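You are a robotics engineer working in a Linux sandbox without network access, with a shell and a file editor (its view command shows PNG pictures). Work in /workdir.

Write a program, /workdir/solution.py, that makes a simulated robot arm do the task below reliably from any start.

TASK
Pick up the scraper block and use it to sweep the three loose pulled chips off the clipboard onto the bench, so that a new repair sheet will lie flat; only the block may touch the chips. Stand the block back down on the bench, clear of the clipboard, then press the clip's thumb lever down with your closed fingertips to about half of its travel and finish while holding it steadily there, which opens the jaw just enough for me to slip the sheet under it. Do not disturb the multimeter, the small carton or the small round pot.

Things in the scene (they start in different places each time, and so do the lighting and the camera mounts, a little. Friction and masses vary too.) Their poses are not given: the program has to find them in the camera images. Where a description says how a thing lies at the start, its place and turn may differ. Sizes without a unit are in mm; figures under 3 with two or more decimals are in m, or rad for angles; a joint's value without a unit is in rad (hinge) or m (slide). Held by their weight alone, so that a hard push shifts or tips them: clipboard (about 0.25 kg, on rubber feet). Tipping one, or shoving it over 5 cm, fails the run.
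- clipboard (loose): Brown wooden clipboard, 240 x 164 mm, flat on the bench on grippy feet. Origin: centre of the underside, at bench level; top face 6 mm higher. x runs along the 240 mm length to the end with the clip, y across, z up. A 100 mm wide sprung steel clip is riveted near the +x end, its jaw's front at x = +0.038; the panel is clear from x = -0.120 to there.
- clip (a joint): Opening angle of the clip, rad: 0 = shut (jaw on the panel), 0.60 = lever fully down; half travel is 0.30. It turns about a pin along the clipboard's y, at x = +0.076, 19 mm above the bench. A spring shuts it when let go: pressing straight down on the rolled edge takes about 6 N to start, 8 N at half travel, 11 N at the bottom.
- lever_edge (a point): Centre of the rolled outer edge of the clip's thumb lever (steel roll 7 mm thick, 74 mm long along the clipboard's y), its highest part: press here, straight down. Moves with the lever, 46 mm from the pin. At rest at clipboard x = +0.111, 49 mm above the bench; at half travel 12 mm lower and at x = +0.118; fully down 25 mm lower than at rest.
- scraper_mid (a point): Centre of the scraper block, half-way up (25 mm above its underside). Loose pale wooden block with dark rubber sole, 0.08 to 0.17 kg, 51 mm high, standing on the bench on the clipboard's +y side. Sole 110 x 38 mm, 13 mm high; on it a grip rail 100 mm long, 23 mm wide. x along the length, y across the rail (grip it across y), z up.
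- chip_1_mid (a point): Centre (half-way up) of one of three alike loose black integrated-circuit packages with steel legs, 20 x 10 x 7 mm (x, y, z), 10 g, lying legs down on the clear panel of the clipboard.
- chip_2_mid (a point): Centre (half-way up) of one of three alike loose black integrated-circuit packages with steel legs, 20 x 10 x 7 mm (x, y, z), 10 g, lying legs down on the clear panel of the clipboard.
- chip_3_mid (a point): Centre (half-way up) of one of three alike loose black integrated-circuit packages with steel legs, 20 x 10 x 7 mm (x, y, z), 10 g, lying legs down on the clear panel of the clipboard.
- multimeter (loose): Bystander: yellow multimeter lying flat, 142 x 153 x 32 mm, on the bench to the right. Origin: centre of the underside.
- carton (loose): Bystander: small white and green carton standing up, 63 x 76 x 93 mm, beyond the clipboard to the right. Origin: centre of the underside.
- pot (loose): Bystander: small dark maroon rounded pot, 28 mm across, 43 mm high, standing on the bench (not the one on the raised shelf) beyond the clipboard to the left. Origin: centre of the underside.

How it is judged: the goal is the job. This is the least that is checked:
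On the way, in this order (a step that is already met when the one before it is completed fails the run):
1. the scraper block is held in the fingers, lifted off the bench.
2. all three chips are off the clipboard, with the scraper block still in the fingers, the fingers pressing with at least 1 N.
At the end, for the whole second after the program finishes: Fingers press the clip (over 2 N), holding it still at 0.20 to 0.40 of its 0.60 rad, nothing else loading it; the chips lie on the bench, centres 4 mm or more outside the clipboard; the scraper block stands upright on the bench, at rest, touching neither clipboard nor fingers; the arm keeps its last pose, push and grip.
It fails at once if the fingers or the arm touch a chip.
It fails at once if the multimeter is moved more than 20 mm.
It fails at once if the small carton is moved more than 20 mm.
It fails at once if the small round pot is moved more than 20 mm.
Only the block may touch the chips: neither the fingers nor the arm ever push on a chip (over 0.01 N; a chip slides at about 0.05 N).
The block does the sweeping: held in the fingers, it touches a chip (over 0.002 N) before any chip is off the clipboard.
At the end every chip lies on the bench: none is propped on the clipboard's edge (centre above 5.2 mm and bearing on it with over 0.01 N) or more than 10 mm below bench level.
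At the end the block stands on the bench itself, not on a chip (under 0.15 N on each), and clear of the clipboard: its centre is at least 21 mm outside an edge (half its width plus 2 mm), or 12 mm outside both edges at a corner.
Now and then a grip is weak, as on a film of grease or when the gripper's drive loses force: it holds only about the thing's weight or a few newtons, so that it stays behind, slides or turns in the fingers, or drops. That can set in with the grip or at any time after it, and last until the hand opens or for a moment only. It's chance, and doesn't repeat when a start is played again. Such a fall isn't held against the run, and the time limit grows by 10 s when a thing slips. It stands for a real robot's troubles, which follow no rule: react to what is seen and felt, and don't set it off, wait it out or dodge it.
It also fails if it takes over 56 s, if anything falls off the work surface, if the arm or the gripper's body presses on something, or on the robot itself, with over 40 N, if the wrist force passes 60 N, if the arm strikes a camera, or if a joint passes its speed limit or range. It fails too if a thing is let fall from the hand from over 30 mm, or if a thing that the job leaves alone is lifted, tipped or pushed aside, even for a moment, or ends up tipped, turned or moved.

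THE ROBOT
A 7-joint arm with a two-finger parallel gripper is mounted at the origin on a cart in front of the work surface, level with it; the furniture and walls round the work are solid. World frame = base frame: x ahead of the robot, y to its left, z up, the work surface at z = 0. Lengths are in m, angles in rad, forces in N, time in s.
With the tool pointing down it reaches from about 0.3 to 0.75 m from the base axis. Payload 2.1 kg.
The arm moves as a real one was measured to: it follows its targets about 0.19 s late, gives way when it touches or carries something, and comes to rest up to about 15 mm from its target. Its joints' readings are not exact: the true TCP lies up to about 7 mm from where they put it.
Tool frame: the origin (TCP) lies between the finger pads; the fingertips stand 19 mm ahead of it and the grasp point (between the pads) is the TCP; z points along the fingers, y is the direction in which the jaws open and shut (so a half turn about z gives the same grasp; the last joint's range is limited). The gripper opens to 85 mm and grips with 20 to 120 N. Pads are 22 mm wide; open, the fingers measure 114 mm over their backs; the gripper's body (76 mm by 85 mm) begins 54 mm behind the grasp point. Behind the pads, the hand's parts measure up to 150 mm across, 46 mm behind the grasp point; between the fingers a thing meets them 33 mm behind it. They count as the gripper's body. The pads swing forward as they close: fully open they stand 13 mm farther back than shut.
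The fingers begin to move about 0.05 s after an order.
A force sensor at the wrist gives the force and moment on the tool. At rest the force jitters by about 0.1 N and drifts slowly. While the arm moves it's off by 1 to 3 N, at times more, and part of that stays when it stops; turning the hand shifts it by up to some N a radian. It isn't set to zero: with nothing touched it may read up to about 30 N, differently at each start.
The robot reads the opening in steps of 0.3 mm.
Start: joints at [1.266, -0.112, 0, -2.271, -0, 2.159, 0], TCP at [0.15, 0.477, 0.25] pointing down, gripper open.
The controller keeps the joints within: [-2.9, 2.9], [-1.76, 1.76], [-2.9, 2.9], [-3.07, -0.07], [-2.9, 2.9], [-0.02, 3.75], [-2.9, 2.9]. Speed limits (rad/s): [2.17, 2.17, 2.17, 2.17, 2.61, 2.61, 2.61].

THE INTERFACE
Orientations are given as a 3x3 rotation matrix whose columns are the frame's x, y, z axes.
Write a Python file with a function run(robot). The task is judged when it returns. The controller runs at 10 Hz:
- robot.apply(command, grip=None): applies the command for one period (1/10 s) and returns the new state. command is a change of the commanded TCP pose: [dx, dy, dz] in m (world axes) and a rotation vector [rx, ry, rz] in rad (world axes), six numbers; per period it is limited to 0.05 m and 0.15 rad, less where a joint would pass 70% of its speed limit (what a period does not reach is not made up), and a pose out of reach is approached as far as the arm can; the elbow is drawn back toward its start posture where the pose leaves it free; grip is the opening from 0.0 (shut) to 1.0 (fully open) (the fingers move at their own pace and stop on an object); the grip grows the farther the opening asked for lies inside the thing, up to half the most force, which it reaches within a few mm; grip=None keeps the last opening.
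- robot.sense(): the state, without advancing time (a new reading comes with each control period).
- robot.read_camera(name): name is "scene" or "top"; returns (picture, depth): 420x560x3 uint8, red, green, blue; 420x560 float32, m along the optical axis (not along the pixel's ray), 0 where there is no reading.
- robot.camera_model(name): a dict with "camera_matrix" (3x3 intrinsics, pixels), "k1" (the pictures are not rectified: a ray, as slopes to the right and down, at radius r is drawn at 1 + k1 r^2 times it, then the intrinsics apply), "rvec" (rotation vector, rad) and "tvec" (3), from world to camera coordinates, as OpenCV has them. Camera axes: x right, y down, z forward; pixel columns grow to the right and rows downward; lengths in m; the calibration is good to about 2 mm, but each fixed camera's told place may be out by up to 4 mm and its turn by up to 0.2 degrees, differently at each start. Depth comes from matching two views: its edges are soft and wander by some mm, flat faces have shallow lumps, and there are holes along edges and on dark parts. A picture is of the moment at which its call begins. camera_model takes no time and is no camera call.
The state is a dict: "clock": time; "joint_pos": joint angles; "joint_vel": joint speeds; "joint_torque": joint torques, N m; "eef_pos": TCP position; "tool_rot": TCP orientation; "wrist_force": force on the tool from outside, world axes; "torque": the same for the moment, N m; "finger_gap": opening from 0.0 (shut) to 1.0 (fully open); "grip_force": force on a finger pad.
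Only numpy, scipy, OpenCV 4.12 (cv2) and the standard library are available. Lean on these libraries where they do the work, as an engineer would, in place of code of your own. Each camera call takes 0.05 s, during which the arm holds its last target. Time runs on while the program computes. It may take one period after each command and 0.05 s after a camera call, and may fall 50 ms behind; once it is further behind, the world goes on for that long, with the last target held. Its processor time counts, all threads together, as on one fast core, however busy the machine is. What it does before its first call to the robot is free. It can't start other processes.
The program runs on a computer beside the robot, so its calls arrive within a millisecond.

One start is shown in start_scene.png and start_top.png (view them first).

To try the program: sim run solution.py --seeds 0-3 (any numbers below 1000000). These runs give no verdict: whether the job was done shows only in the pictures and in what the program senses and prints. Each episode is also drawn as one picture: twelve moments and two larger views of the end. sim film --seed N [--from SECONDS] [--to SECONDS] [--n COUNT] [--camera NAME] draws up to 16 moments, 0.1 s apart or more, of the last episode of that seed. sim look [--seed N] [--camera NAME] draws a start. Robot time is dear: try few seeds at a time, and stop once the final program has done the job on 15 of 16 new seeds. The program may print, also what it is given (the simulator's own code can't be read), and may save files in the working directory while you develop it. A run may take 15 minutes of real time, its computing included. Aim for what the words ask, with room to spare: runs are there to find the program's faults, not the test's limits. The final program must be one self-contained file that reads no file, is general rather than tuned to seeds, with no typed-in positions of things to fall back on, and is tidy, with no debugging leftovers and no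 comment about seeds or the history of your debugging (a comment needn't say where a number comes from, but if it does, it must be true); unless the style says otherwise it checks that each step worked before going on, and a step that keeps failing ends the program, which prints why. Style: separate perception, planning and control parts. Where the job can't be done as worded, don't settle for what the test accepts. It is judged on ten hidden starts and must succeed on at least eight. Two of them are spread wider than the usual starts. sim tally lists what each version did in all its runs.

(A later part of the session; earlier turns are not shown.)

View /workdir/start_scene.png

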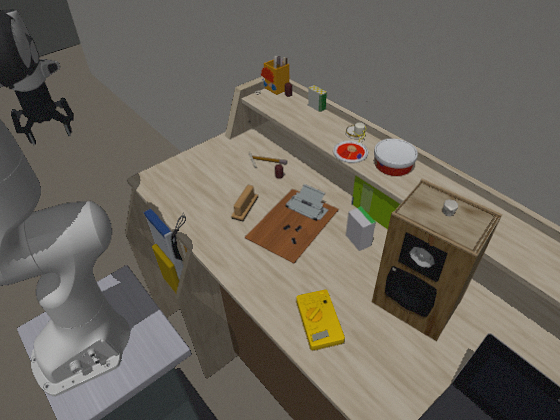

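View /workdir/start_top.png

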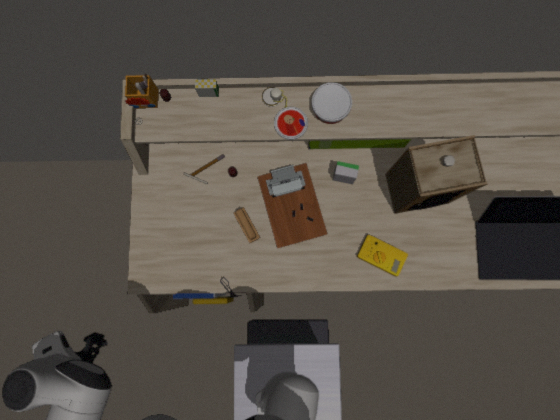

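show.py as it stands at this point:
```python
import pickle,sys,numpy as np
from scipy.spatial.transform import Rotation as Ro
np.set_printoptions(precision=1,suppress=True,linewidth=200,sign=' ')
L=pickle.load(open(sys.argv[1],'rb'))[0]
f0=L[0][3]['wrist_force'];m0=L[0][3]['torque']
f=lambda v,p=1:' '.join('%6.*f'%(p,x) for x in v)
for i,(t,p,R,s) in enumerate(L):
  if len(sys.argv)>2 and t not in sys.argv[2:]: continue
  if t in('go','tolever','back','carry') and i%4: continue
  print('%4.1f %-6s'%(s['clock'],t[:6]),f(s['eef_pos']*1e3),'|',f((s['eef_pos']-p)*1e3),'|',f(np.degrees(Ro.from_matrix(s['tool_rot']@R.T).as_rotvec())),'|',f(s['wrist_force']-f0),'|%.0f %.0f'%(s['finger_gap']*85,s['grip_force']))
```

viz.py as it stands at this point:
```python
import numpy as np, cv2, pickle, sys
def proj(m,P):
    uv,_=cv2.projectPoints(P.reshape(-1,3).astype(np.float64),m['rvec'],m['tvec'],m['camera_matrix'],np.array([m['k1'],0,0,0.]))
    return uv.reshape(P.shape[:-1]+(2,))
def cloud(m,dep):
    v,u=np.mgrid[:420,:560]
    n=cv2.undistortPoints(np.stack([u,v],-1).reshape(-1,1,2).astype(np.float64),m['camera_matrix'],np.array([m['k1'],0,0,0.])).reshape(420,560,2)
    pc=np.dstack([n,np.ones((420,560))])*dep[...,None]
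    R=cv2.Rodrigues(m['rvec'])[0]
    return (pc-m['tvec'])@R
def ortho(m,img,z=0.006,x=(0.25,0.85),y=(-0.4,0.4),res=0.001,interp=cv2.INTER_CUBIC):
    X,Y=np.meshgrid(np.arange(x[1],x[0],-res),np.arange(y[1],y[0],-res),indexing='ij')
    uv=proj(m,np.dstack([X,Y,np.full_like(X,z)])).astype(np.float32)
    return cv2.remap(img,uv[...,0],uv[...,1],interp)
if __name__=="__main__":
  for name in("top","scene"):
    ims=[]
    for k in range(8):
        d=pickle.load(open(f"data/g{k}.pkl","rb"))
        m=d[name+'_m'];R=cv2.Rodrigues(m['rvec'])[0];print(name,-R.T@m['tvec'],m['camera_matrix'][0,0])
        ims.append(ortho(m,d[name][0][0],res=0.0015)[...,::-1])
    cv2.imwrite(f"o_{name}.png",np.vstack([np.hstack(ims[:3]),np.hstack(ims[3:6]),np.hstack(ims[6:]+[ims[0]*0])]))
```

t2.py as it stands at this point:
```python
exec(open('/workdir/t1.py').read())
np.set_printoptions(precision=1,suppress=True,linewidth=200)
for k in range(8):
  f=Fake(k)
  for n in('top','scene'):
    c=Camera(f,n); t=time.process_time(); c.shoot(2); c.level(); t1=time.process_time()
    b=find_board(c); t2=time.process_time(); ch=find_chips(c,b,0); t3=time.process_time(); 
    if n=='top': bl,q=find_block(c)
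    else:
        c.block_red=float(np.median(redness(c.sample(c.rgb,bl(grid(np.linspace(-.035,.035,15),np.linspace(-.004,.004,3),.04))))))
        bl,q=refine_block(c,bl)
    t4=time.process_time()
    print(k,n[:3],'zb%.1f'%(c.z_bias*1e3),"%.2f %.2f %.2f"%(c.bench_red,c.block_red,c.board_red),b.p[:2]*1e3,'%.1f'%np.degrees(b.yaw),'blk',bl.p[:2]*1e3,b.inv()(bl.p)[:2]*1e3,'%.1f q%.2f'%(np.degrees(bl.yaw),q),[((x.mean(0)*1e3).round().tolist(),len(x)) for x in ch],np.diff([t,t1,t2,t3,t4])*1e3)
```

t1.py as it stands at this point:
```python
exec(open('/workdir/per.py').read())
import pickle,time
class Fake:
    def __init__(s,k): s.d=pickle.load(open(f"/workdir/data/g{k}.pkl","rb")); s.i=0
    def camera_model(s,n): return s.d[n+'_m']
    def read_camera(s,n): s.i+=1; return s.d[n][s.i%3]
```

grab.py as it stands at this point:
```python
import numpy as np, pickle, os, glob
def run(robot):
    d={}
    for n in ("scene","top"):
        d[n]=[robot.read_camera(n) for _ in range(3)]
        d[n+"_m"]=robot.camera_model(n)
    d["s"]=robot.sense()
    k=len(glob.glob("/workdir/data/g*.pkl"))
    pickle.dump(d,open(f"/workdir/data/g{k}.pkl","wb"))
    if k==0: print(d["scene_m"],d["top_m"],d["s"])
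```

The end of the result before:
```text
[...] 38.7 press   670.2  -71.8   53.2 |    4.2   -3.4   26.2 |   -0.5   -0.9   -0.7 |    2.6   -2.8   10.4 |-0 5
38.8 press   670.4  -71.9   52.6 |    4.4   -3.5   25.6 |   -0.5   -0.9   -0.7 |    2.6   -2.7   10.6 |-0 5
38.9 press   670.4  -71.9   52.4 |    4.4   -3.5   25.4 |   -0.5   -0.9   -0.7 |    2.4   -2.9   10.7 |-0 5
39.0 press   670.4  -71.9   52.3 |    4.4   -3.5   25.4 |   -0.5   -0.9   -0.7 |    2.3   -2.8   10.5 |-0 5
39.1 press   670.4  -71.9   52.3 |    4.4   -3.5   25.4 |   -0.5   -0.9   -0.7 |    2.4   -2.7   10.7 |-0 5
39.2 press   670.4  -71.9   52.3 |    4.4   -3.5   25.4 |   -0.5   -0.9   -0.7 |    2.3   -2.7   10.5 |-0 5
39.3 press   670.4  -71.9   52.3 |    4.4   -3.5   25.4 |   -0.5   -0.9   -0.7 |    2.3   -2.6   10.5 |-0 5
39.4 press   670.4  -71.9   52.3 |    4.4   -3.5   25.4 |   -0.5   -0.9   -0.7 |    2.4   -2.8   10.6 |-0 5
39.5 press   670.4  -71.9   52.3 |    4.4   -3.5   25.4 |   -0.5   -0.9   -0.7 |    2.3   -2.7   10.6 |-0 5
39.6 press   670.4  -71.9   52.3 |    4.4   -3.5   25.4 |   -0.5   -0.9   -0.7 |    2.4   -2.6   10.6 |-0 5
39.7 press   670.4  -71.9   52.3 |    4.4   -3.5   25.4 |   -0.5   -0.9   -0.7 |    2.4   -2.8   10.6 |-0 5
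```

```bash
cd /workdir; cat > t3.py <<'E'
exec(open('/workdir/t1.py').read())
rows=[]
for f in ('5518','5135'):
  L,pics,M,g=pickle.load(open(f'data/ex_{f}.pkl','rb'))
  class R:
    def camera_model(s,n): return M[n]
  c=Camera(R(),'scene'); ims=[]
  for n in ('grip','lift','touch','swept','back','lever0','lever1','above'):
    s=pics[n][2]; T=Pose(s['eef_pos'],s['tool_rot'])
    ce=c.project(T.p if n!='back' else Pose(g[0],g[1])([-.04,-.07,0])); u,v=ce.astype(int)
    im=cv2.resize(pics[n][0][0][v-40:v+40,u-40:u+40,::-1],None,fx=5,fy=5,interpolation=cv2.INTER_CUBIC)
    im=(255*(im/255.)**.75).astype(np.uint8)
    for p in T(box([.011,s['finger_gap']*.0425+.007],.019,.019)):
        q=(c.project(p)-[u-40,v-40]+.5)*5; cv2.circle(im,tuple(q.astype(int).tolist()),2,(0,255,0),-1)
    cv2.putText(im,n,(5,20),0,.7,(0,0,255),2);ims.append(im)
  rows+=[np.hstack(ims[:4]),np.hstack(ims[4:])]
cv2.imwrite('o.png',np.vstack(rows))
E
python3 t3.py; python3 show.py data/ex_5135.pkl grip touch press | awk 'NR%2'
```

View /workdir/o.png

```text
 7.2 grip    438.7  141.1   41.1 |   -0.0   -0.8    0.6 |   -0.3    0.6   -0.8 |   -0.8   -0.0   -0.0 |54 0
 7.4 grip    439.1  140.7   41.3 |    0.4   -1.2    0.8 |   -0.3    0.5   -0.8 |   -0.5   -3.8    4.2 |24 2
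 7.6 grip    439.5  140.9   41.9 |    0.8   -0.9    1.4 |   -0.2    0.5   -0.8 |   -0.9    0.1   -1.3 |22 59
 7.8 grip    439.2  141.9   41.9 |    0.5   -0.0    1.4 |   -0.2    0.5   -0.7 |   -0.9   -0.0   -0.9 |22 59
 8.0 grip    439.2  141.9   41.9 |    0.5   -0.0    1.4 |   -0.1    0.5   -0.7 |   -0.8    0.0   -1.0 |22 59
 8.2 grip    439.2  141.8   41.8 |    0.5   -0.1    1.4 |   -0.1    0.5   -0.7 |   -0.7    0.1   -1.2 |22 59
12.6 touch   458.5   36.0   67.7 |    2.5    1.6   -4.6 |    0.3   -0.8   -1.0 |   -0.8   -0.1   -1.0 |22 59
12.8 touch   458.5   36.1   67.7 |    2.5    1.7   -2.6 |    0.3   -0.8   -1.0 |   -0.7   -0.0   -1.0 |22 59
13.0 touch   458.5   36.1   67.6 |    2.5    1.7   -0.6 |    0.3   -0.8   -1.0 |   -0.7   -0.1   -1.0 |22 59
13.2 touch   458.5   36.1   67.6 |    2.5    1.7    1.3 |    0.4   -0.8   -1.0 |   -0.8   -0.2   -0.9 |22 59
13.4 touch   458.0   36.1   66.8 |    2.0    1.6    2.5 |    0.4   -0.7   -0.9 |   -0.7   -0.2   -1.1 |22 59
13.6 touch   456.9   35.9   64.9 |    0.9    1.5    2.7 |    0.3   -0.5   -0.9 |   -0.7   -0.3   -1.2 |22 59
13.8 touch   455.8   35.8   63.0 |   -0.2    1.4    2.8 |    0.3   -0.2   -0.9 |   -0.5   -0.2   -1.4 |22 59
14.0 touch   454.8   35.7   61.2 |   -1.3    1.3    3.0 |    0.3   -0.0   -0.9 |   -0.7   -0.1   -1.3 |22 59
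14.2 touch   453.7   35.6   59.5 |   -2.3    1.2    3.2 |    0.3    0.2   -0.9 |   -0.5   -0.0   -0.9 |22 59
14.4 touch   452.6   35.5   57.7 |   -3.4    1.0    3.4 |    0.3    0.4   -0.9 |   -0.8    0.0   -1.0 |22 59
14.6 touch   451.7   35.4   56.0 |   -4.3    0.9    3.7 |    0.2    0.6   -0.9 |   -0.6    0.2   -1.4 |22 59
14.8 touch   451.6   35.3   54.1 |   -4.4    0.9    3.8 |    0.2    0.6   -0.9 |   -0.6   -0.0   -1.3 |22 59
15.0 touch   451.5   35.3   52.1 |   -4.5    0.8    3.8 |    0.2    0.6   -0.9 |   -0.5   -0.3   -0.9 |22 59
15.2 touch   451.4   35.2   50.1 |   -4.6    0.8    3.8 |    0.2    0.6   -0.8 |   -0.7   -0.3   -1.5 |22 59
15.4 touch   451.3   35.2   48.1 |   -4.7    0.8    3.9 |    0.2    0.6   -0.8 |   -2.2   -0.2    2.1 |22 59
15.6 touch   451.3   35.2   48.1 |   -4.7    0.7    5.8 |    0.2    0.6   -0.8 |   -3.2   -0.4    3.0 |22 59
15.8 touch   451.3   35.1   48.1 |   -4.7    0.7    7.8 |    0.2    0.6   -0.8 |   -3.1   -0.3    3.0 |22 60
16.0 touch   451.3   35.1   48.0 |   -4.7    0.7    9.7 |    0.2    0.6   -0.8 |   -4.1   -0.4    4.7 |22 60
16.2 touch   451.3   35.1   47.9 |   -4.8    0.7   10.7 |    0.2    0.6   -0.8 |   -5.1   -0.4    6.2 |22 60
16.4 touch   451.3   35.1   47.9 |   -4.8    0.7   10.7 |    0.2    0.6   -0.8 |   -4.9   -0.5    6.2 |22 60
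16.6 touch   451.3   35.1   47.9 |   -4.8    0.7   10.7 |    0.2    0.6   -0.8 |   -5.0   -0.4    6.2 |22 60
34.7 press   622.8   24.0   89.4 |   -5.0   -3.0    4.5 |   -1.1    0.5   -0.3 |   -0.8   -0.2    0.4 |0 0
34.9 press   622.7   24.1   88.8 |   -5.2   -2.8    5.9 |   -1.1    0.5   -0.3 |   -0.7   -0.4    0.2 |0 0
35.1 press   622.6   24.2   87.0 |   -5.2   -2.7    6.1 |   -1.1    0.5   -0.3 |   -0.6   -0.2    0.6 |0 0
35.3 press   622.6   24.3   84.7 |   -5.2   -2.7    5.8 |   -1.0    0.6   -0.3 |   -0.7   -0.1    0.2 |0 0
35.5 press   622.7   24.4   82.7 |   -5.2   -2.6    5.8 |   -1.0    0.6   -0.3 |   -0.6   -0.5    0.4 |0 0
35.7 press   622.7   24.5   80.8 |   -5.1   -2.5    5.9 |   -1.0    0.6   -0.3 |   -0.7   -0.3    0.6 |0 0
35.9 press   622.7   24.5   78.8 |   -5.1   -2.4    5.9 |   -1.0    0.6   -0.3 |   -0.9    0.1    0.6 |0 0
36.1 press   622.8   24.6   76.8 |   -5.1   -2.4    5.9 |   -0.9    0.6   -0.3 |   -0.9   -0.1    0.2 |0 0
36.3 press   622.8   24.6   74.8 |   -5.1   -2.3    5.9 |   -0.9    0.6   -0.3 |   -0.9   -0.1    0.2 |0 0
36.5 press   622.9   24.7   74.1 |   -4.9   -2.3    7.2 |   -0.9    0.5   -0.3 |   -2.1   -0.2    2.5 |-0 1
36.7 press   622.9   24.7   74.0 |   -5.0   -2.3    9.1 |   -0.9    0.5   -0.3 |   -2.3   -0.2    3.2 |-0 1
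36.9 press   622.8   24.7   74.0 |   -5.0   -2.3   11.1 |   -0.9    0.6   -0.4 |   -2.2   -0.4    3.9 |-0 2
37.1 press   622.9   24.6   73.9 |   -5.0   -2.3   13.0 |   -0.8    0.6   -0.4 |   -2.4   -0.4    5.2 |-0 2
37.3 press   623.2   24.8   73.4 |   -4.6   -2.2   14.5 |   -0.8    0.5   -0.4 |   -2.3   -0.2    5.4 |-0 3
37.5 press   623.9   25.0   72.4 |   -3.9   -2.0   15.5 |   -0.8    0.3   -0.4 |   -1.8    0.1    6.0 |-0 3
37.7 press   624.6   25.2   71.4 |   -3.3   -1.8   16.5 |   -0.8    0.2   -0.3 |   -1.8   -0.0    6.5 |-0 3
37.9 press   625.2   25.4   70.4 |   -2.6   -1.6   17.5 |   -0.7    0.0   -0.3 |   -1.6    0.1    6.8 |-0 3
38.1 press   625.9   25.6   69.4 |   -2.0   -1.4   18.5 |   -0.7   -0.1   -0.3 |   -1.4    0.2    7.1 |-0 3
38.3 press   626.5   25.8   68.3 |   -1.3   -1.2   19.4 |   -0.7   -0.2   -0.3 |   -1.1    0.1    7.6 |-0 4
38.5 press   627.2   26.0   67.1 |   -0.6   -0.9   20.2 |   -0.7   -0.3   -0.3 |   -0.8    0.1    7.8 |-0 4
38.7 press   627.9   26.2   65.8 |    0.1   -0.7   20.9 |   -0.7   -0.4   -0.3 |   -0.8    0.3    8.4 |-0 4
38.9 press   628.6   26.4   64.6 |    0.8   -0.5   21.6 |   -0.7   -0.5   -0.3 |   -0.8    0.3    8.1 |-0 4
39.1 press   629.2   26.6   63.2 |    1.4   -0.4   22.3 |   -0.6   -0.6   -0.3 |   -0.5    0.7    9.1 |-0 4
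39.3 press   629.8   26.8   61.9 |    2.0   -0.2   23.0 |   -0.6   -0.7   -0.3 |   -0.7    0.7    9.3 |-0 4
39.5 press   630.4   27.0   60.5 |    2.6    0.0   23.6 |   -0.6   -0.8   -0.3 |   -0.4    0.6    9.3 |-0 5
39.7 press   630.9   27.1   59.1 |    3.1    0.2   24.2 |   -0.6   -0.8   -0.3 |   -0.2    0.9    9.6 |-0 5
39.9 press   631.5   27.3   57.7 |    3.6    0.3   24.8 |   -0.6   -0.9   -0.3 |   -0.4    0.5    9.7 |-0 5
40.1 press   631.9   27.4   56.3 |    4.1    0.5   25.4 |   -0.6   -1.0   -0.3 |   -0.3    0.6   10.1 |-0 5
40.3 press   632.4   27.6   54.8 |    4.5    0.6   25.9 |   -0.6   -1.0   -0.3 |    0.1    0.8   10.3 |-0 5
40.5 press   632.8   27.7   53.3 |    4.9    0.7   26.4 |   -0.6   -1.1   -0.2 |    0.1    0.8   10.5 |-0 5
40.7 press   633.1   27.8   52.0 |    5.2    0.8   25.1 |   -0.6   -1.1   -0.2 |    0.1    0.8   10.6 |-0 5
40.9 press   633.1   27.8   51.7 |    5.3    0.8   24.8 |   -0.5   -1.1   -0.2 |    0.2    0.9   10.6 |-0 5
41.1 press   633.1   27.8   51.7 |    5.3    0.8   24.8 |   -0.5   -1.1   -0.2 |    0.1    0.8   10.6 |-0 5
41.3 press   633.1   27.8   51.7 |    5.3    0.8   24.8 |   -0.5   -1.1   -0.2 |    0.1    0.9   10.8 |-0 5
41.5 press   633.1   27.8   51.7 |    5.3    0.8   24.8 |   -0.5   -1.1   -0.2 |    0.2    0.9   10.7 |-0 5
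```

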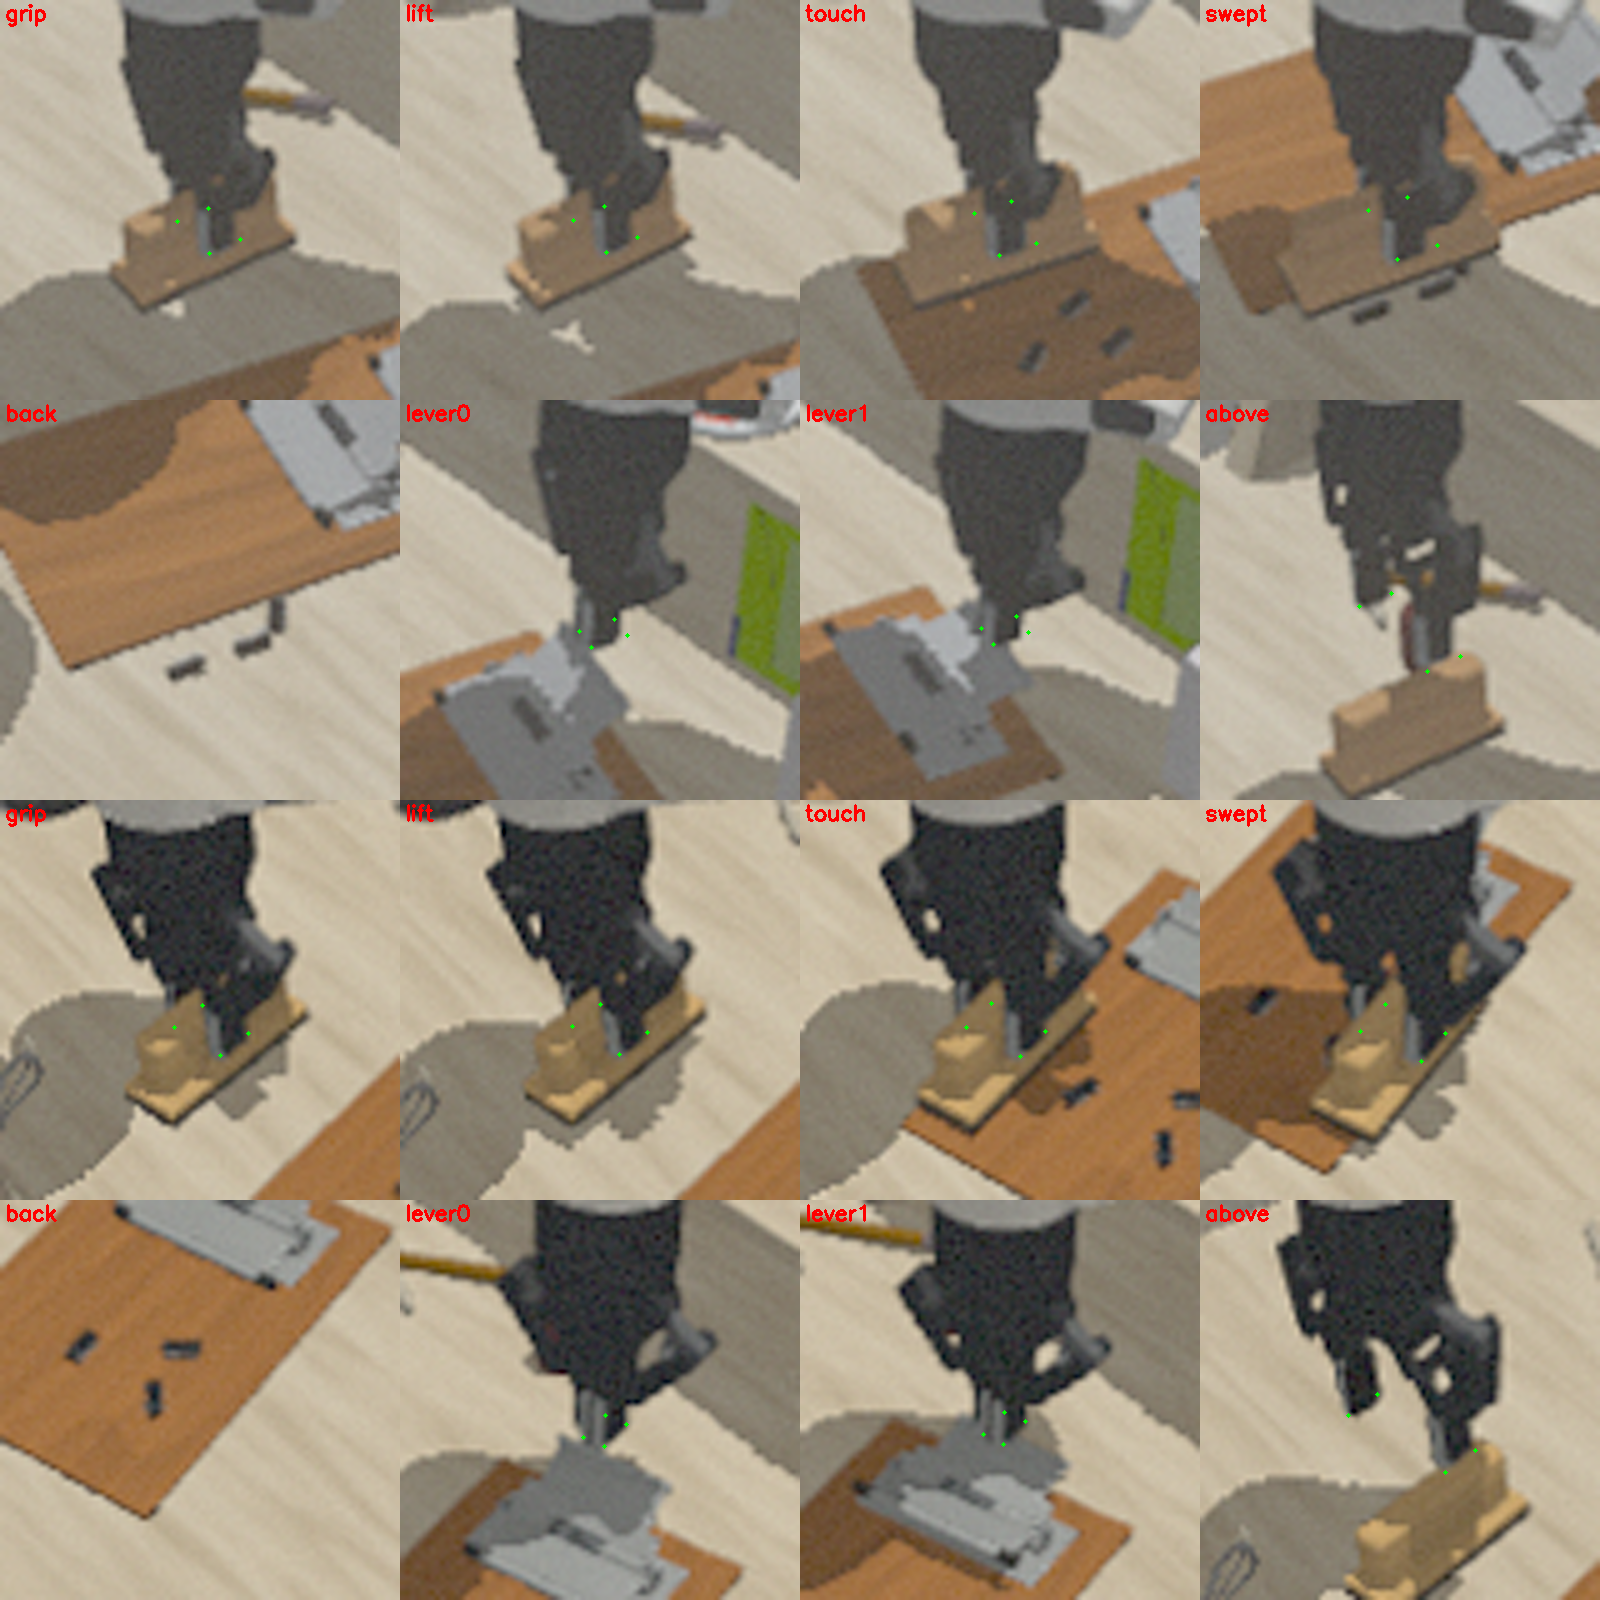

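```bash
cd /workdir; python3 show.py data/ex_5135.pkl up sweep | awk 'NR%3==0'; python3 - <<'E'
import pickle,numpy as np
np.set_printoptions(precision=3,suppress=True,linewidth=200)
for f in('5518','5135'):
  L,pics,M,g=pickle.load(open(f'/workdir/data/ex_{f}.pkl','rb'))
  print(g[0],g[2],g[4])
  for tag in('touch','press'):
    S=[s for t,p,R,s in L if t==tag]
    F=np.array([s['wrist_force'] for s in S]);T=np.array([s['torque'] for s in S])
    f0=F[5:15].mean(0);t0=T[5:15].mean(0);print(tag,'noise',F[5:15].std(0),T[5:15].std(0))
    for i in range(16,len(S),4):
      R=S[i]['tool_rot'];f_=(F[i]-f0)@R;t_=(T[i]-t0)@R
      if abs(f_[2])>1.5: print(S[i]['eef_pos'],f_,t_)
E
```

```text
17.1 up      451.3   35.1   47.9 |   -4.8    0.6    9.2 |    0.2    0.6   -0.8 |   -5.1   -0.3    6.3 |22 60
17.4 up      451.3   35.1   47.9 |   -4.8    0.6    7.7 |    0.2    0.6   -0.7 |   -5.1   -0.4    6.5 |22 60
17.7 up      451.3   35.0   47.9 |   -4.8    0.6    6.2 |    0.2    0.6   -0.7 |   -5.0   -0.3    6.4 |22 60
18.0 up      451.3   35.0   47.9 |   -4.8    0.6    4.7 |    0.2    0.6   -0.7 |   -5.0   -0.3    6.6 |22 60
18.3 up      451.3   35.0   47.9 |   -4.8    0.6    3.2 |    0.2    0.6   -0.7 |   -5.0   -0.3    6.4 |22 60
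18.6 up      451.3   35.0   48.0 |   -4.7    0.6    1.7 |    0.2    0.6   -0.7 |   -4.9   -0.3    5.4 |22 60
18.9 up      451.3   35.0   48.0 |   -4.7    0.6    0.3 |    0.2    0.6   -0.7 |   -4.5   -0.4    4.7 |22 60
19.2 up      451.4   35.0   48.1 |   -4.7    0.6   -1.2 |    0.2    0.6   -0.7 |   -4.3   -0.4    3.7 |22 60
19.5 up      451.5   35.0   48.2 |   -4.6    0.6   -2.6 |    0.2    0.6   -0.7 |   -2.9   -0.2    1.4 |22 60
19.8 up      453.6   35.2   49.3 |   -2.4    0.8   -2.9 |    0.3    0.4   -0.7 |   -0.6   -0.4   -1.2 |22 59
20.1 up      454.2   35.3   49.7 |   -1.8    0.9   -4.1 |    0.3    0.3   -0.7 |   -0.9   -0.1   -1.5 |22 59
20.4 up      454.9   35.4   50.1 |   -1.1    0.9   -5.2 |    0.3    0.3   -0.6 |   -0.9   -0.3   -1.4 |22 59
20.7 up      455.3   35.4   50.3 |   -0.7    1.0   -5.0 |    0.3    0.2   -0.6 |   -0.7   -0.2   -1.2 |22 59
21.0 sweep   455.3   35.4   50.3 |   -0.8    1.4   -5.0 |    0.3    0.2   -0.6 |   -0.8   -0.2   -1.2 |22 59
21.3 sweep   455.8   33.8   50.5 |   -2.0    5.9   -4.8 |    0.3    0.2   -0.8 |   -0.7    0.1   -1.2 |22 59
21.6 sweep   458.1   26.3   51.5 |   -3.1   10.5   -3.8 |    0.3    0.0   -0.9 |   -1.3   -0.3   -1.3 |22 59
21.9 sweep   461.8   13.1   53.2 |   -3.9   13.6   -2.0 |    0.3   -0.3   -0.9 |   -1.5   -0.4   -1.0 |22 59
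22.2 sweep   466.5   -4.9   55.7 |   -4.4   14.7    0.4 |    0.2   -0.7   -0.8 |   -0.6   -0.0   -1.0 |22 59
22.5 sweep   472.3  -24.9   56.2 |   -4.2   14.9    0.9 |    0.1   -1.1   -0.8 |   -1.3   -0.4   -0.9 |22 59
22.8 sweep   478.0  -45.2   55.9 |   -3.8   14.2    0.6 |   -0.1   -1.2   -0.7 |   -1.0    0.3   -1.1 |22 59
23.1 sweep   483.3  -64.4   56.0 |   -3.4   12.5    0.7 |   -0.2   -1.2   -0.6 |   -1.2    0.4   -2.1 |22 59
23.4 sweep   487.9  -80.5   55.9 |   -2.6   10.0    0.6 |   -0.3   -1.1   -0.6 |   -0.9   -0.4   -1.1 |22 59
23.7 sweep   491.3  -92.3   55.7 |   -1.4    6.6    0.4 |   -0.3   -1.1   -0.6 |   -0.6    0.1   -1.5 |22 59
24.0 sweep   493.1  -98.4   55.4 |   -0.1    2.2    0.1 |   -0.3   -1.1   -0.6 |   -0.6    0.4   -1.1 |22 59
24.3 sweep   493.3  -99.1   55.2 |    0.1    1.4   -0.1 |   -0.3   -1.1   -0.6 |   -0.7   -0.1   -1.1 |22 59
[ 0.552 -0.038  0.   ] [ 0.548 -0.038  0.   ] [0.595 0.139 0.   ]
touch noise [0.165 0.152 0.176] [0.008 0.012 0.007]
[0.526 0.028 0.046] [-1.558  0.536 -4.301] [-0.222 -0.48   0.018]
[0.526 0.028 0.046] [-1.787  0.722 -5.354] [-0.287 -0.536 -0.021]
press noise [0.117 0.19  0.148] [0.009 0.008 0.007]
[ 0.66  -0.069  0.074] [-1.545  0.309 -2.735] [-0.114 -0.376 -0.009]
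[ 0.66  -0.069  0.074] [-1.771  0.441 -4.728] [-0.122 -0.454 -0.006]
[ 0.661 -0.069  0.073] [-1.339  0.657 -5.718] [-0.158 -0.345 -0.004]
[ 0.662 -0.07   0.071] [-0.765  0.625 -6.83 ] [-0.15  -0.209 -0.005]
[ 0.664 -0.07   0.069] [-0.431  0.324 -6.975] [-0.166 -0.095  0.003]
[ 0.665 -0.07   0.066] [-0.066  0.575 -7.904] [-0.18  -0.013 -0.019]
[ 0.666 -0.071  0.064] [ 0.62   0.98  -8.561] [-0.184  0.079 -0.003]
[ 0.668 -0.071  0.061] [ 0.671  0.739 -8.808] [-0.187  0.145 -0.003]
[ 0.669 -0.071  0.058] [ 1.106  0.48  -9.514] [-0.205  0.228 -0.018]
[ 0.67  -0.072  0.055] [  1.335   0.949 -10.274] [-0.214  0.283 -0.007]
[ 0.67  -0.072  0.053] [  1.594   0.574 -10.358] [-0.211  0.315 -0.015]
[ 0.67  -0.072  0.052] [  1.264   0.658 -10.194] [-0.224  0.288 -0.011]
[ 0.67  -0.072  0.052] [  1.312   0.543 -10.269] [-0.219  0.285 -0.012]
[ 0.514 -0.006  0.   ] [ 0.516 -0.013  0.   ] [0.437 0.14  0.   ]
touch noise [0.101 0.136 0.214] [0.01  0.011 0.008]
[0.451 0.035 0.048] [-2.524 -0.334 -3.961] [ 0.089 -0.472  0.002]
[0.451 0.035 0.048] [-3.929 -0.773 -6.62 ] [ 0.158 -0.761  0.01 ]
[0.451 0.035 0.048] [-4.416 -0.87  -7.321] [ 0.178 -0.859 -0.009]
press noise [0.106 0.206 0.152] [0.005 0.007 0.009]
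[0.623 0.025 0.074] [-1.461 -0.337 -2.838] [ 0.083 -0.393  0.003]
[0.623 0.025 0.074] [-1.639 -0.291 -4.818] [ 0.088 -0.477 -0.007]
[0.624 0.025 0.072] [-0.907 -0.561 -5.643] [ 0.12  -0.349  0.008]
[0.625 0.025 0.07 ] [-0.619 -0.501 -6.47 ] [ 0.118 -0.206  0.005]
[0.627 0.026 0.068] [-0.146 -0.354 -7.234] [ 0.128 -0.1   -0.008]
[0.628 0.026 0.066] [ 0.265 -0.516 -8.027] [0.146 0.008 0.007]
[0.629 0.027 0.063] [ 0.688 -0.839 -8.716] [0.187 0.105 0.009]
[0.63  0.027 0.061] [ 0.763 -0.711 -8.925] [0.183 0.187 0.01 ]
[0.631 0.027 0.058] [ 0.799 -0.565 -9.369] [0.215 0.26  0.006]
[0.632 0.028 0.055] [ 1.384 -0.76  -9.886] [0.208 0.306 0.007]
[0.633 0.028 0.052] [  1.447  -0.735 -10.248] [0.222 0.344 0.008]
[0.633 0.028 0.052] [  1.398  -0.795 -10.248] [0.242 0.309 0.004]
[0.633 0.028 0.052] [  1.557  -0.789 -10.329] [0.221 0.32  0.016]
```

```bash
cd /workdir; cat > kin.py <<'E'
import numpy as np
LINKS = [(0, 0.333, 0), (0, 0, -1), (0, 0.316, 1), (0.0825, 0, 1), (-0.0825, 0.384, -1), (0, 0, 1), (0.088, 0, 1)]
def jac(q,tcp,full=False):
    R=np.eye(3);p=np.zeros(3);cols=[]
    for (a,d,t),qi in zip(LINKS,q):
        p=p+R[:,0]*a
        c,s=1-abs(t),t
        R=R@np.array([[1,0,0],[0,c,-s],[0,s,c]])
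        p=p+R[:,2]*d
        R=R@np.array([[np.cos(qi),-np.sin(qi),0],[np.sin(qi),np.cos(qi),0],[0,0,1]])
        cols.append(np.r_[np.cross(R[:,2],tcp-p),R[:,2]])
    if full: return R.T@(tcp-p)
    return np.array(cols).T
E
cat > fit.py <<'E'
from kin import *
import pickle,cv2
from scipy.spatial.transform import Rotation as Ro
np.set_printoptions(precision=4,suppress=True,linewidth=200)
im=np.full((1400,1600,3),255,np.uint8)
for n,f in enumerate(('5518','5135')):
  L=pickle.load(open(f'/workdir/data/ex_{f}.pkl','rb'))[0]
  print([jac(L[i][3]['joint_pos'],L[i][3]['eef_pos'],True) for i in(0,100,300)])
  E=[];V=[];Q=[];ok=[]
  for t,p,R,s in L:
    J=jac(s['joint_pos'],s['eef_pos']);e=np.r_[p-s['eef_pos'],Ro.from_matrix(R@s['tool_rot'].T).as_rotvec()]
    E.append(np.linalg.pinv(J)@e);V.append(s['joint_vel']);Q.append(s['joint_pos']);ok.append(t not in('press','touch','up','grip','go'))
  E,V,Q,ok=map(np.array,(E,V,Q,ok))
  Vn=np.vstack([np.diff(Q,axis=0)*10,np.zeros(7)]);V2=np.roll(Vn,-1,0)
  for j in range(7):
    m=ok&(abs(Vn[:,j])>.006)&(Vn[:,j]*V[:,j]>0)
    A=np.c_[np.sign(Vn[m,j]),Vn[m,j],V2[m,j]-Vn[m,j],np.ones(m.sum())];c=np.linalg.lstsq(A,E[m,j],rcond=None)[0]
    print(j+1,c,m.sum(),np.std(A@c-E[m,j]).round(4))
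    y0=j*200+100
    cv2.line(im,(n*800,y0),(n*800+800,y0),(200,200,200))
    for sig,col in((E[:,j]-.16*Vn[:,j],(0,0,255)),(np.clip(Vn[:,j],-.2,.2)*.1,(255,0,0))):
      cv2.polylines(im,[np.c_[n*800+np.arange(len(sig))*2,y0-np.clip(sig,-.025,.025)*4000].astype(np.int32)],False,col)
cv2.imwrite('o.png',im)
E
python3 fit.py
```

View /workdir/o.png

```text
[array([ 0.    , -0.    ,  0.2614]), array([-0.    , -0.    ,  0.2614]), array([-0.    , -0.    ,  0.2614])]
1 [-0.0004  0.2109  0.1153  0.0055] 179 0.0083
2 [ 0.0189  0.228   0.1465 -0.0065] 138 0.005
3 [ 0.0009  0.0653  0.0483 -0.0024] 155 0.0066
4 [ 0.02    0.2476  0.0531 -0.007 ] 127 0.006
5 [0.0076 0.373  0.0182 0.0038] 72 0.0075
6 [ 0.025   0.1656  0.061  -0.005 ] 99 0.0038
7 [0.0145 0.2414 0.0263 0.0017] 91 0.0045
[array([-0.    , -0.    ,  0.2614]), array([ 0.    , -0.    ,  0.2614]), array([-0.    , -0.    ,  0.2614])]
1 [0.0028 0.1743 0.111  0.0031] 187 0.0061
2 [ 0.0175  0.2434  0.1624 -0.0083] 138 0.0063
3 [ 0.0029  0.11   -0.0832 -0.0014] 162 0.0051
4 [ 0.0162  0.2422  0.0797 -0.0066] 100 0.0073
5 [ 0.0198  0.177  -0.0311  0.004 ] 51 0.0034
6 [ 0.0262  0.1793  0.0764 -0.0044] 116 0.0032
7 [0.0174 0.2005 0.0179 0.0016] 101 0.0063
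```

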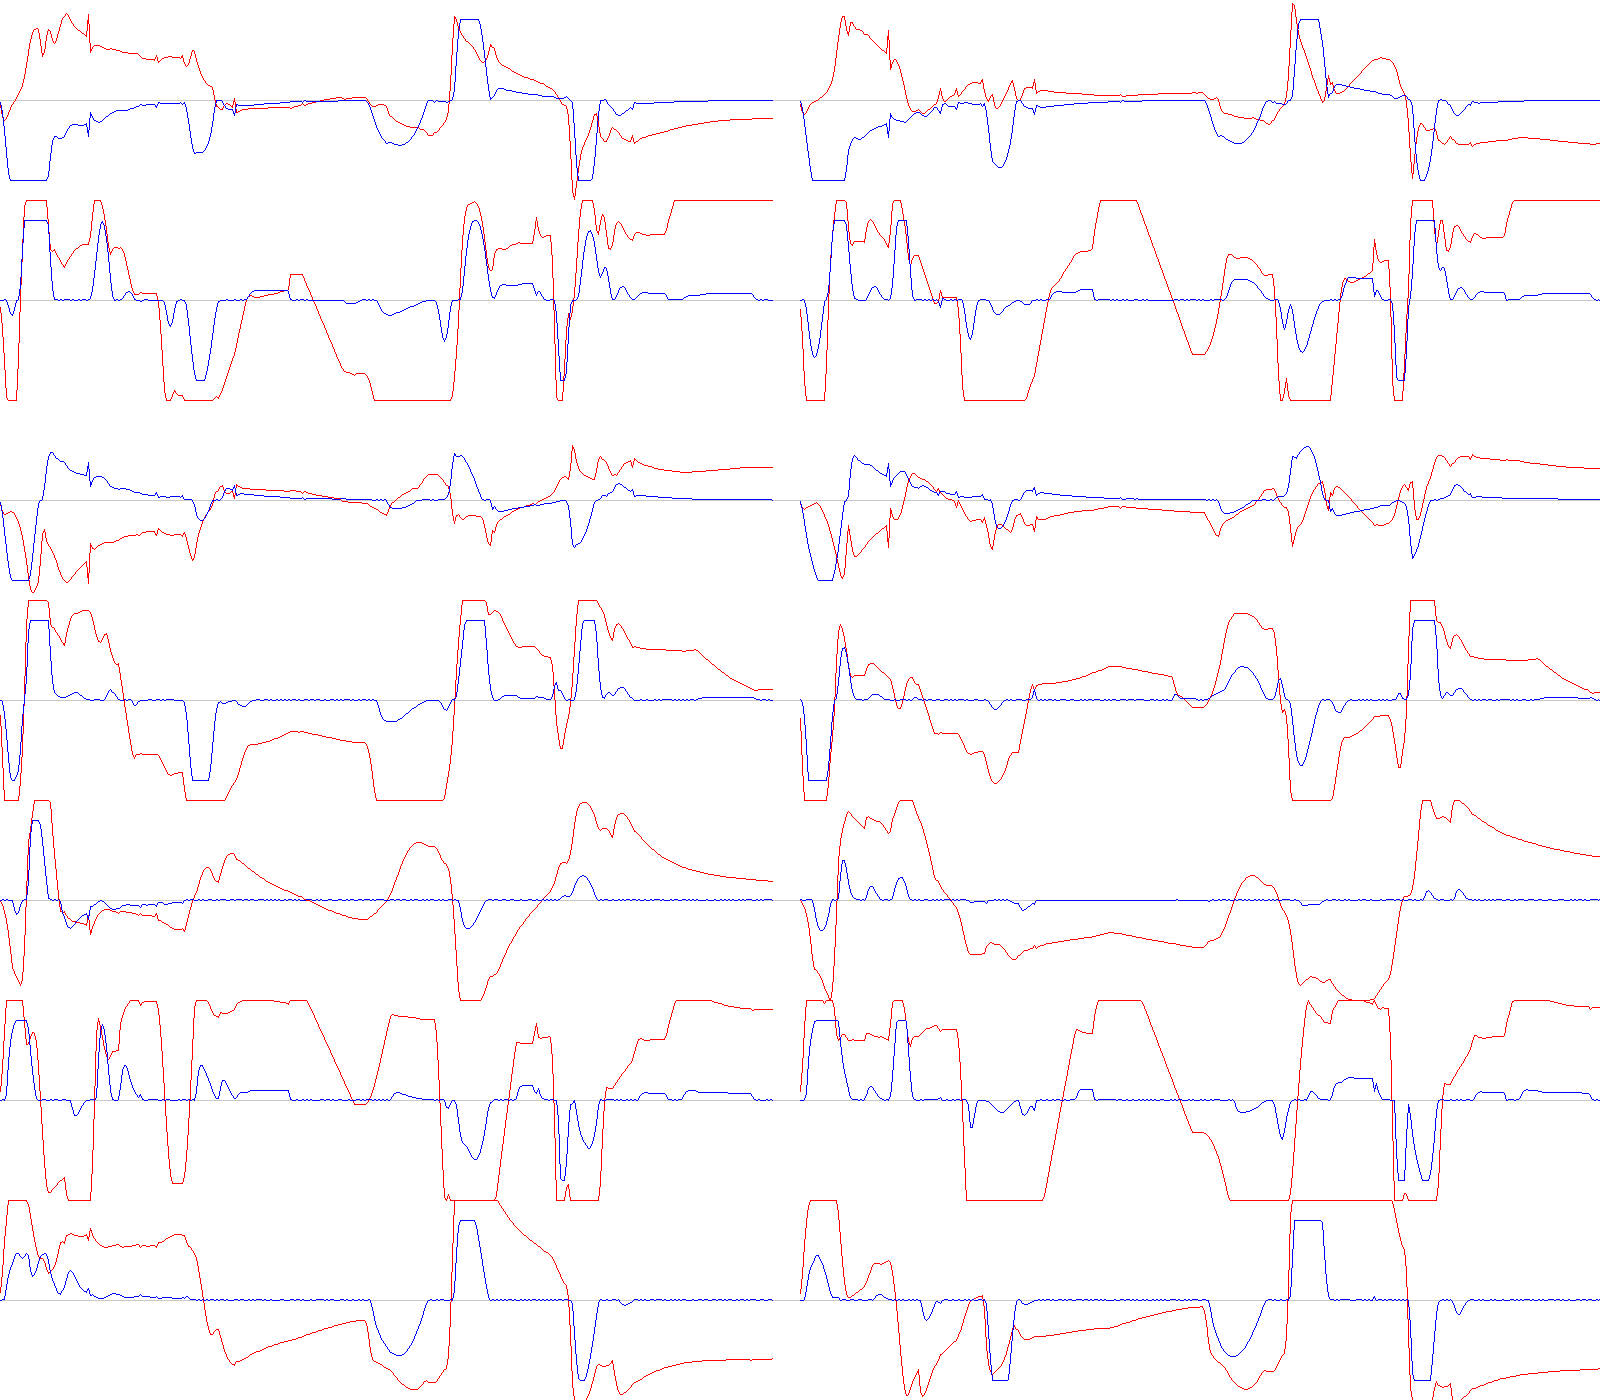

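```bash
cd /workdir; cat > grab.py <<'E'
import pickle
def run(robot):
    d={}
    for n in ("scene","top"):
        d[n]=[robot.read_camera(n) for _ in range(3)]
        d[n+"_m"]=robot.camera_model(n)
    k=int(abs(d["top_m"]["tvec"][0])*1e8)%100000
    pickle.dump(d,open(f"/workdir/data/g{k}.pkl","wb")); print(k)
E
sim run grab.py --seeds 8-27 | grep -v -e peaks -e printed | paste - - | awk '{print $2,$NF}' | tr '\n' ' '
cat > t4.py <<'E'
exec(open('/workdir/t1.py').read())
P=[]
for f in ('5518','5135'):
  L,pics,M,g=pickle.load(open(f'data/ex_{f}.pkl','rb'))
  for n in ('grip','lift','touch','swept','back','lever0','lever1'):
    for i,cn in enumerate(('scene','top')):
      class R:
        def camera_model(s,n): return M[n]
        def read_camera(s,_): return pics[n][i]
      c=Camera(R(),cn);c.shoot();s=pics[n][2];T=Pose(s['eef_pos'],s['tool_rot']);p=c.cloud().reshape(-1,3);p=p[np.isfinite(p[:,2])]
      p=p[(p[:,2]>.065)&(p[:,0]<.755)|(p[:,2]>.23)];p=p[p[:,1]>-.2];P.append(T.inv()(p))
P=np.vstack(P);P=P[(abs(P[:,:2]).max(1)<.2)&(P[:,2]>-.45)]
im=np.full((500,1200,3),255,np.uint8)
for k in range(0,1200,50):cv2.line(im,(k,0),(k,500),(200,200,255));cv2.line(im,(0,k),(1200,k),(200,200,255))
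for a in(0,1): im[(P[:,2]*1e3+450).astype(int).clip(0,499),(P[:,a]*1e3+200+400*a).astype(int)]=0
Q=P[P[:,2]>-.2];im[(Q[:,1]*1e3+250).astype(int),(Q[:,0]*1e3+1000).astype(int)]=0
cv2.imwrite('o.png',im)
E
python3 t4.py
cat > t5.py <<'E'
from viz import *
import glob
ims=[]
for f in sorted(glob.glob('data/g*.pkl')):
    if len(f)<13: continue
    d=pickle.load(open(f,'rb'));im=ortho(d['top_m'],d['top'][0][0],res=0.0024,x=(.28,.82),y=(-.45,.45))[...,::-1].copy();cv2.putText(im,f[6:-4],(5,15),0,.5,(0,0,255));ims.append(im)
cv2.imwrite('o2.png',np.vstack([np.hstack(ims[i:i+4]) for i in range(0,20,4)]))
E
python3 t5.py
```

View /workdir/o.png

View /workdir/o2.png

```text
8: 22761 9: 45437 10: 10165 11: 9630 12: 26932 13: 72120 14: 20531 15: 1364 16: 53837 17: 76636 18: 92786 19: 37386 20: 46314 21: 17540 22: 27738 23: 81539 24: 70237 25: 17408 26: 57566 27: 50120 run run
```

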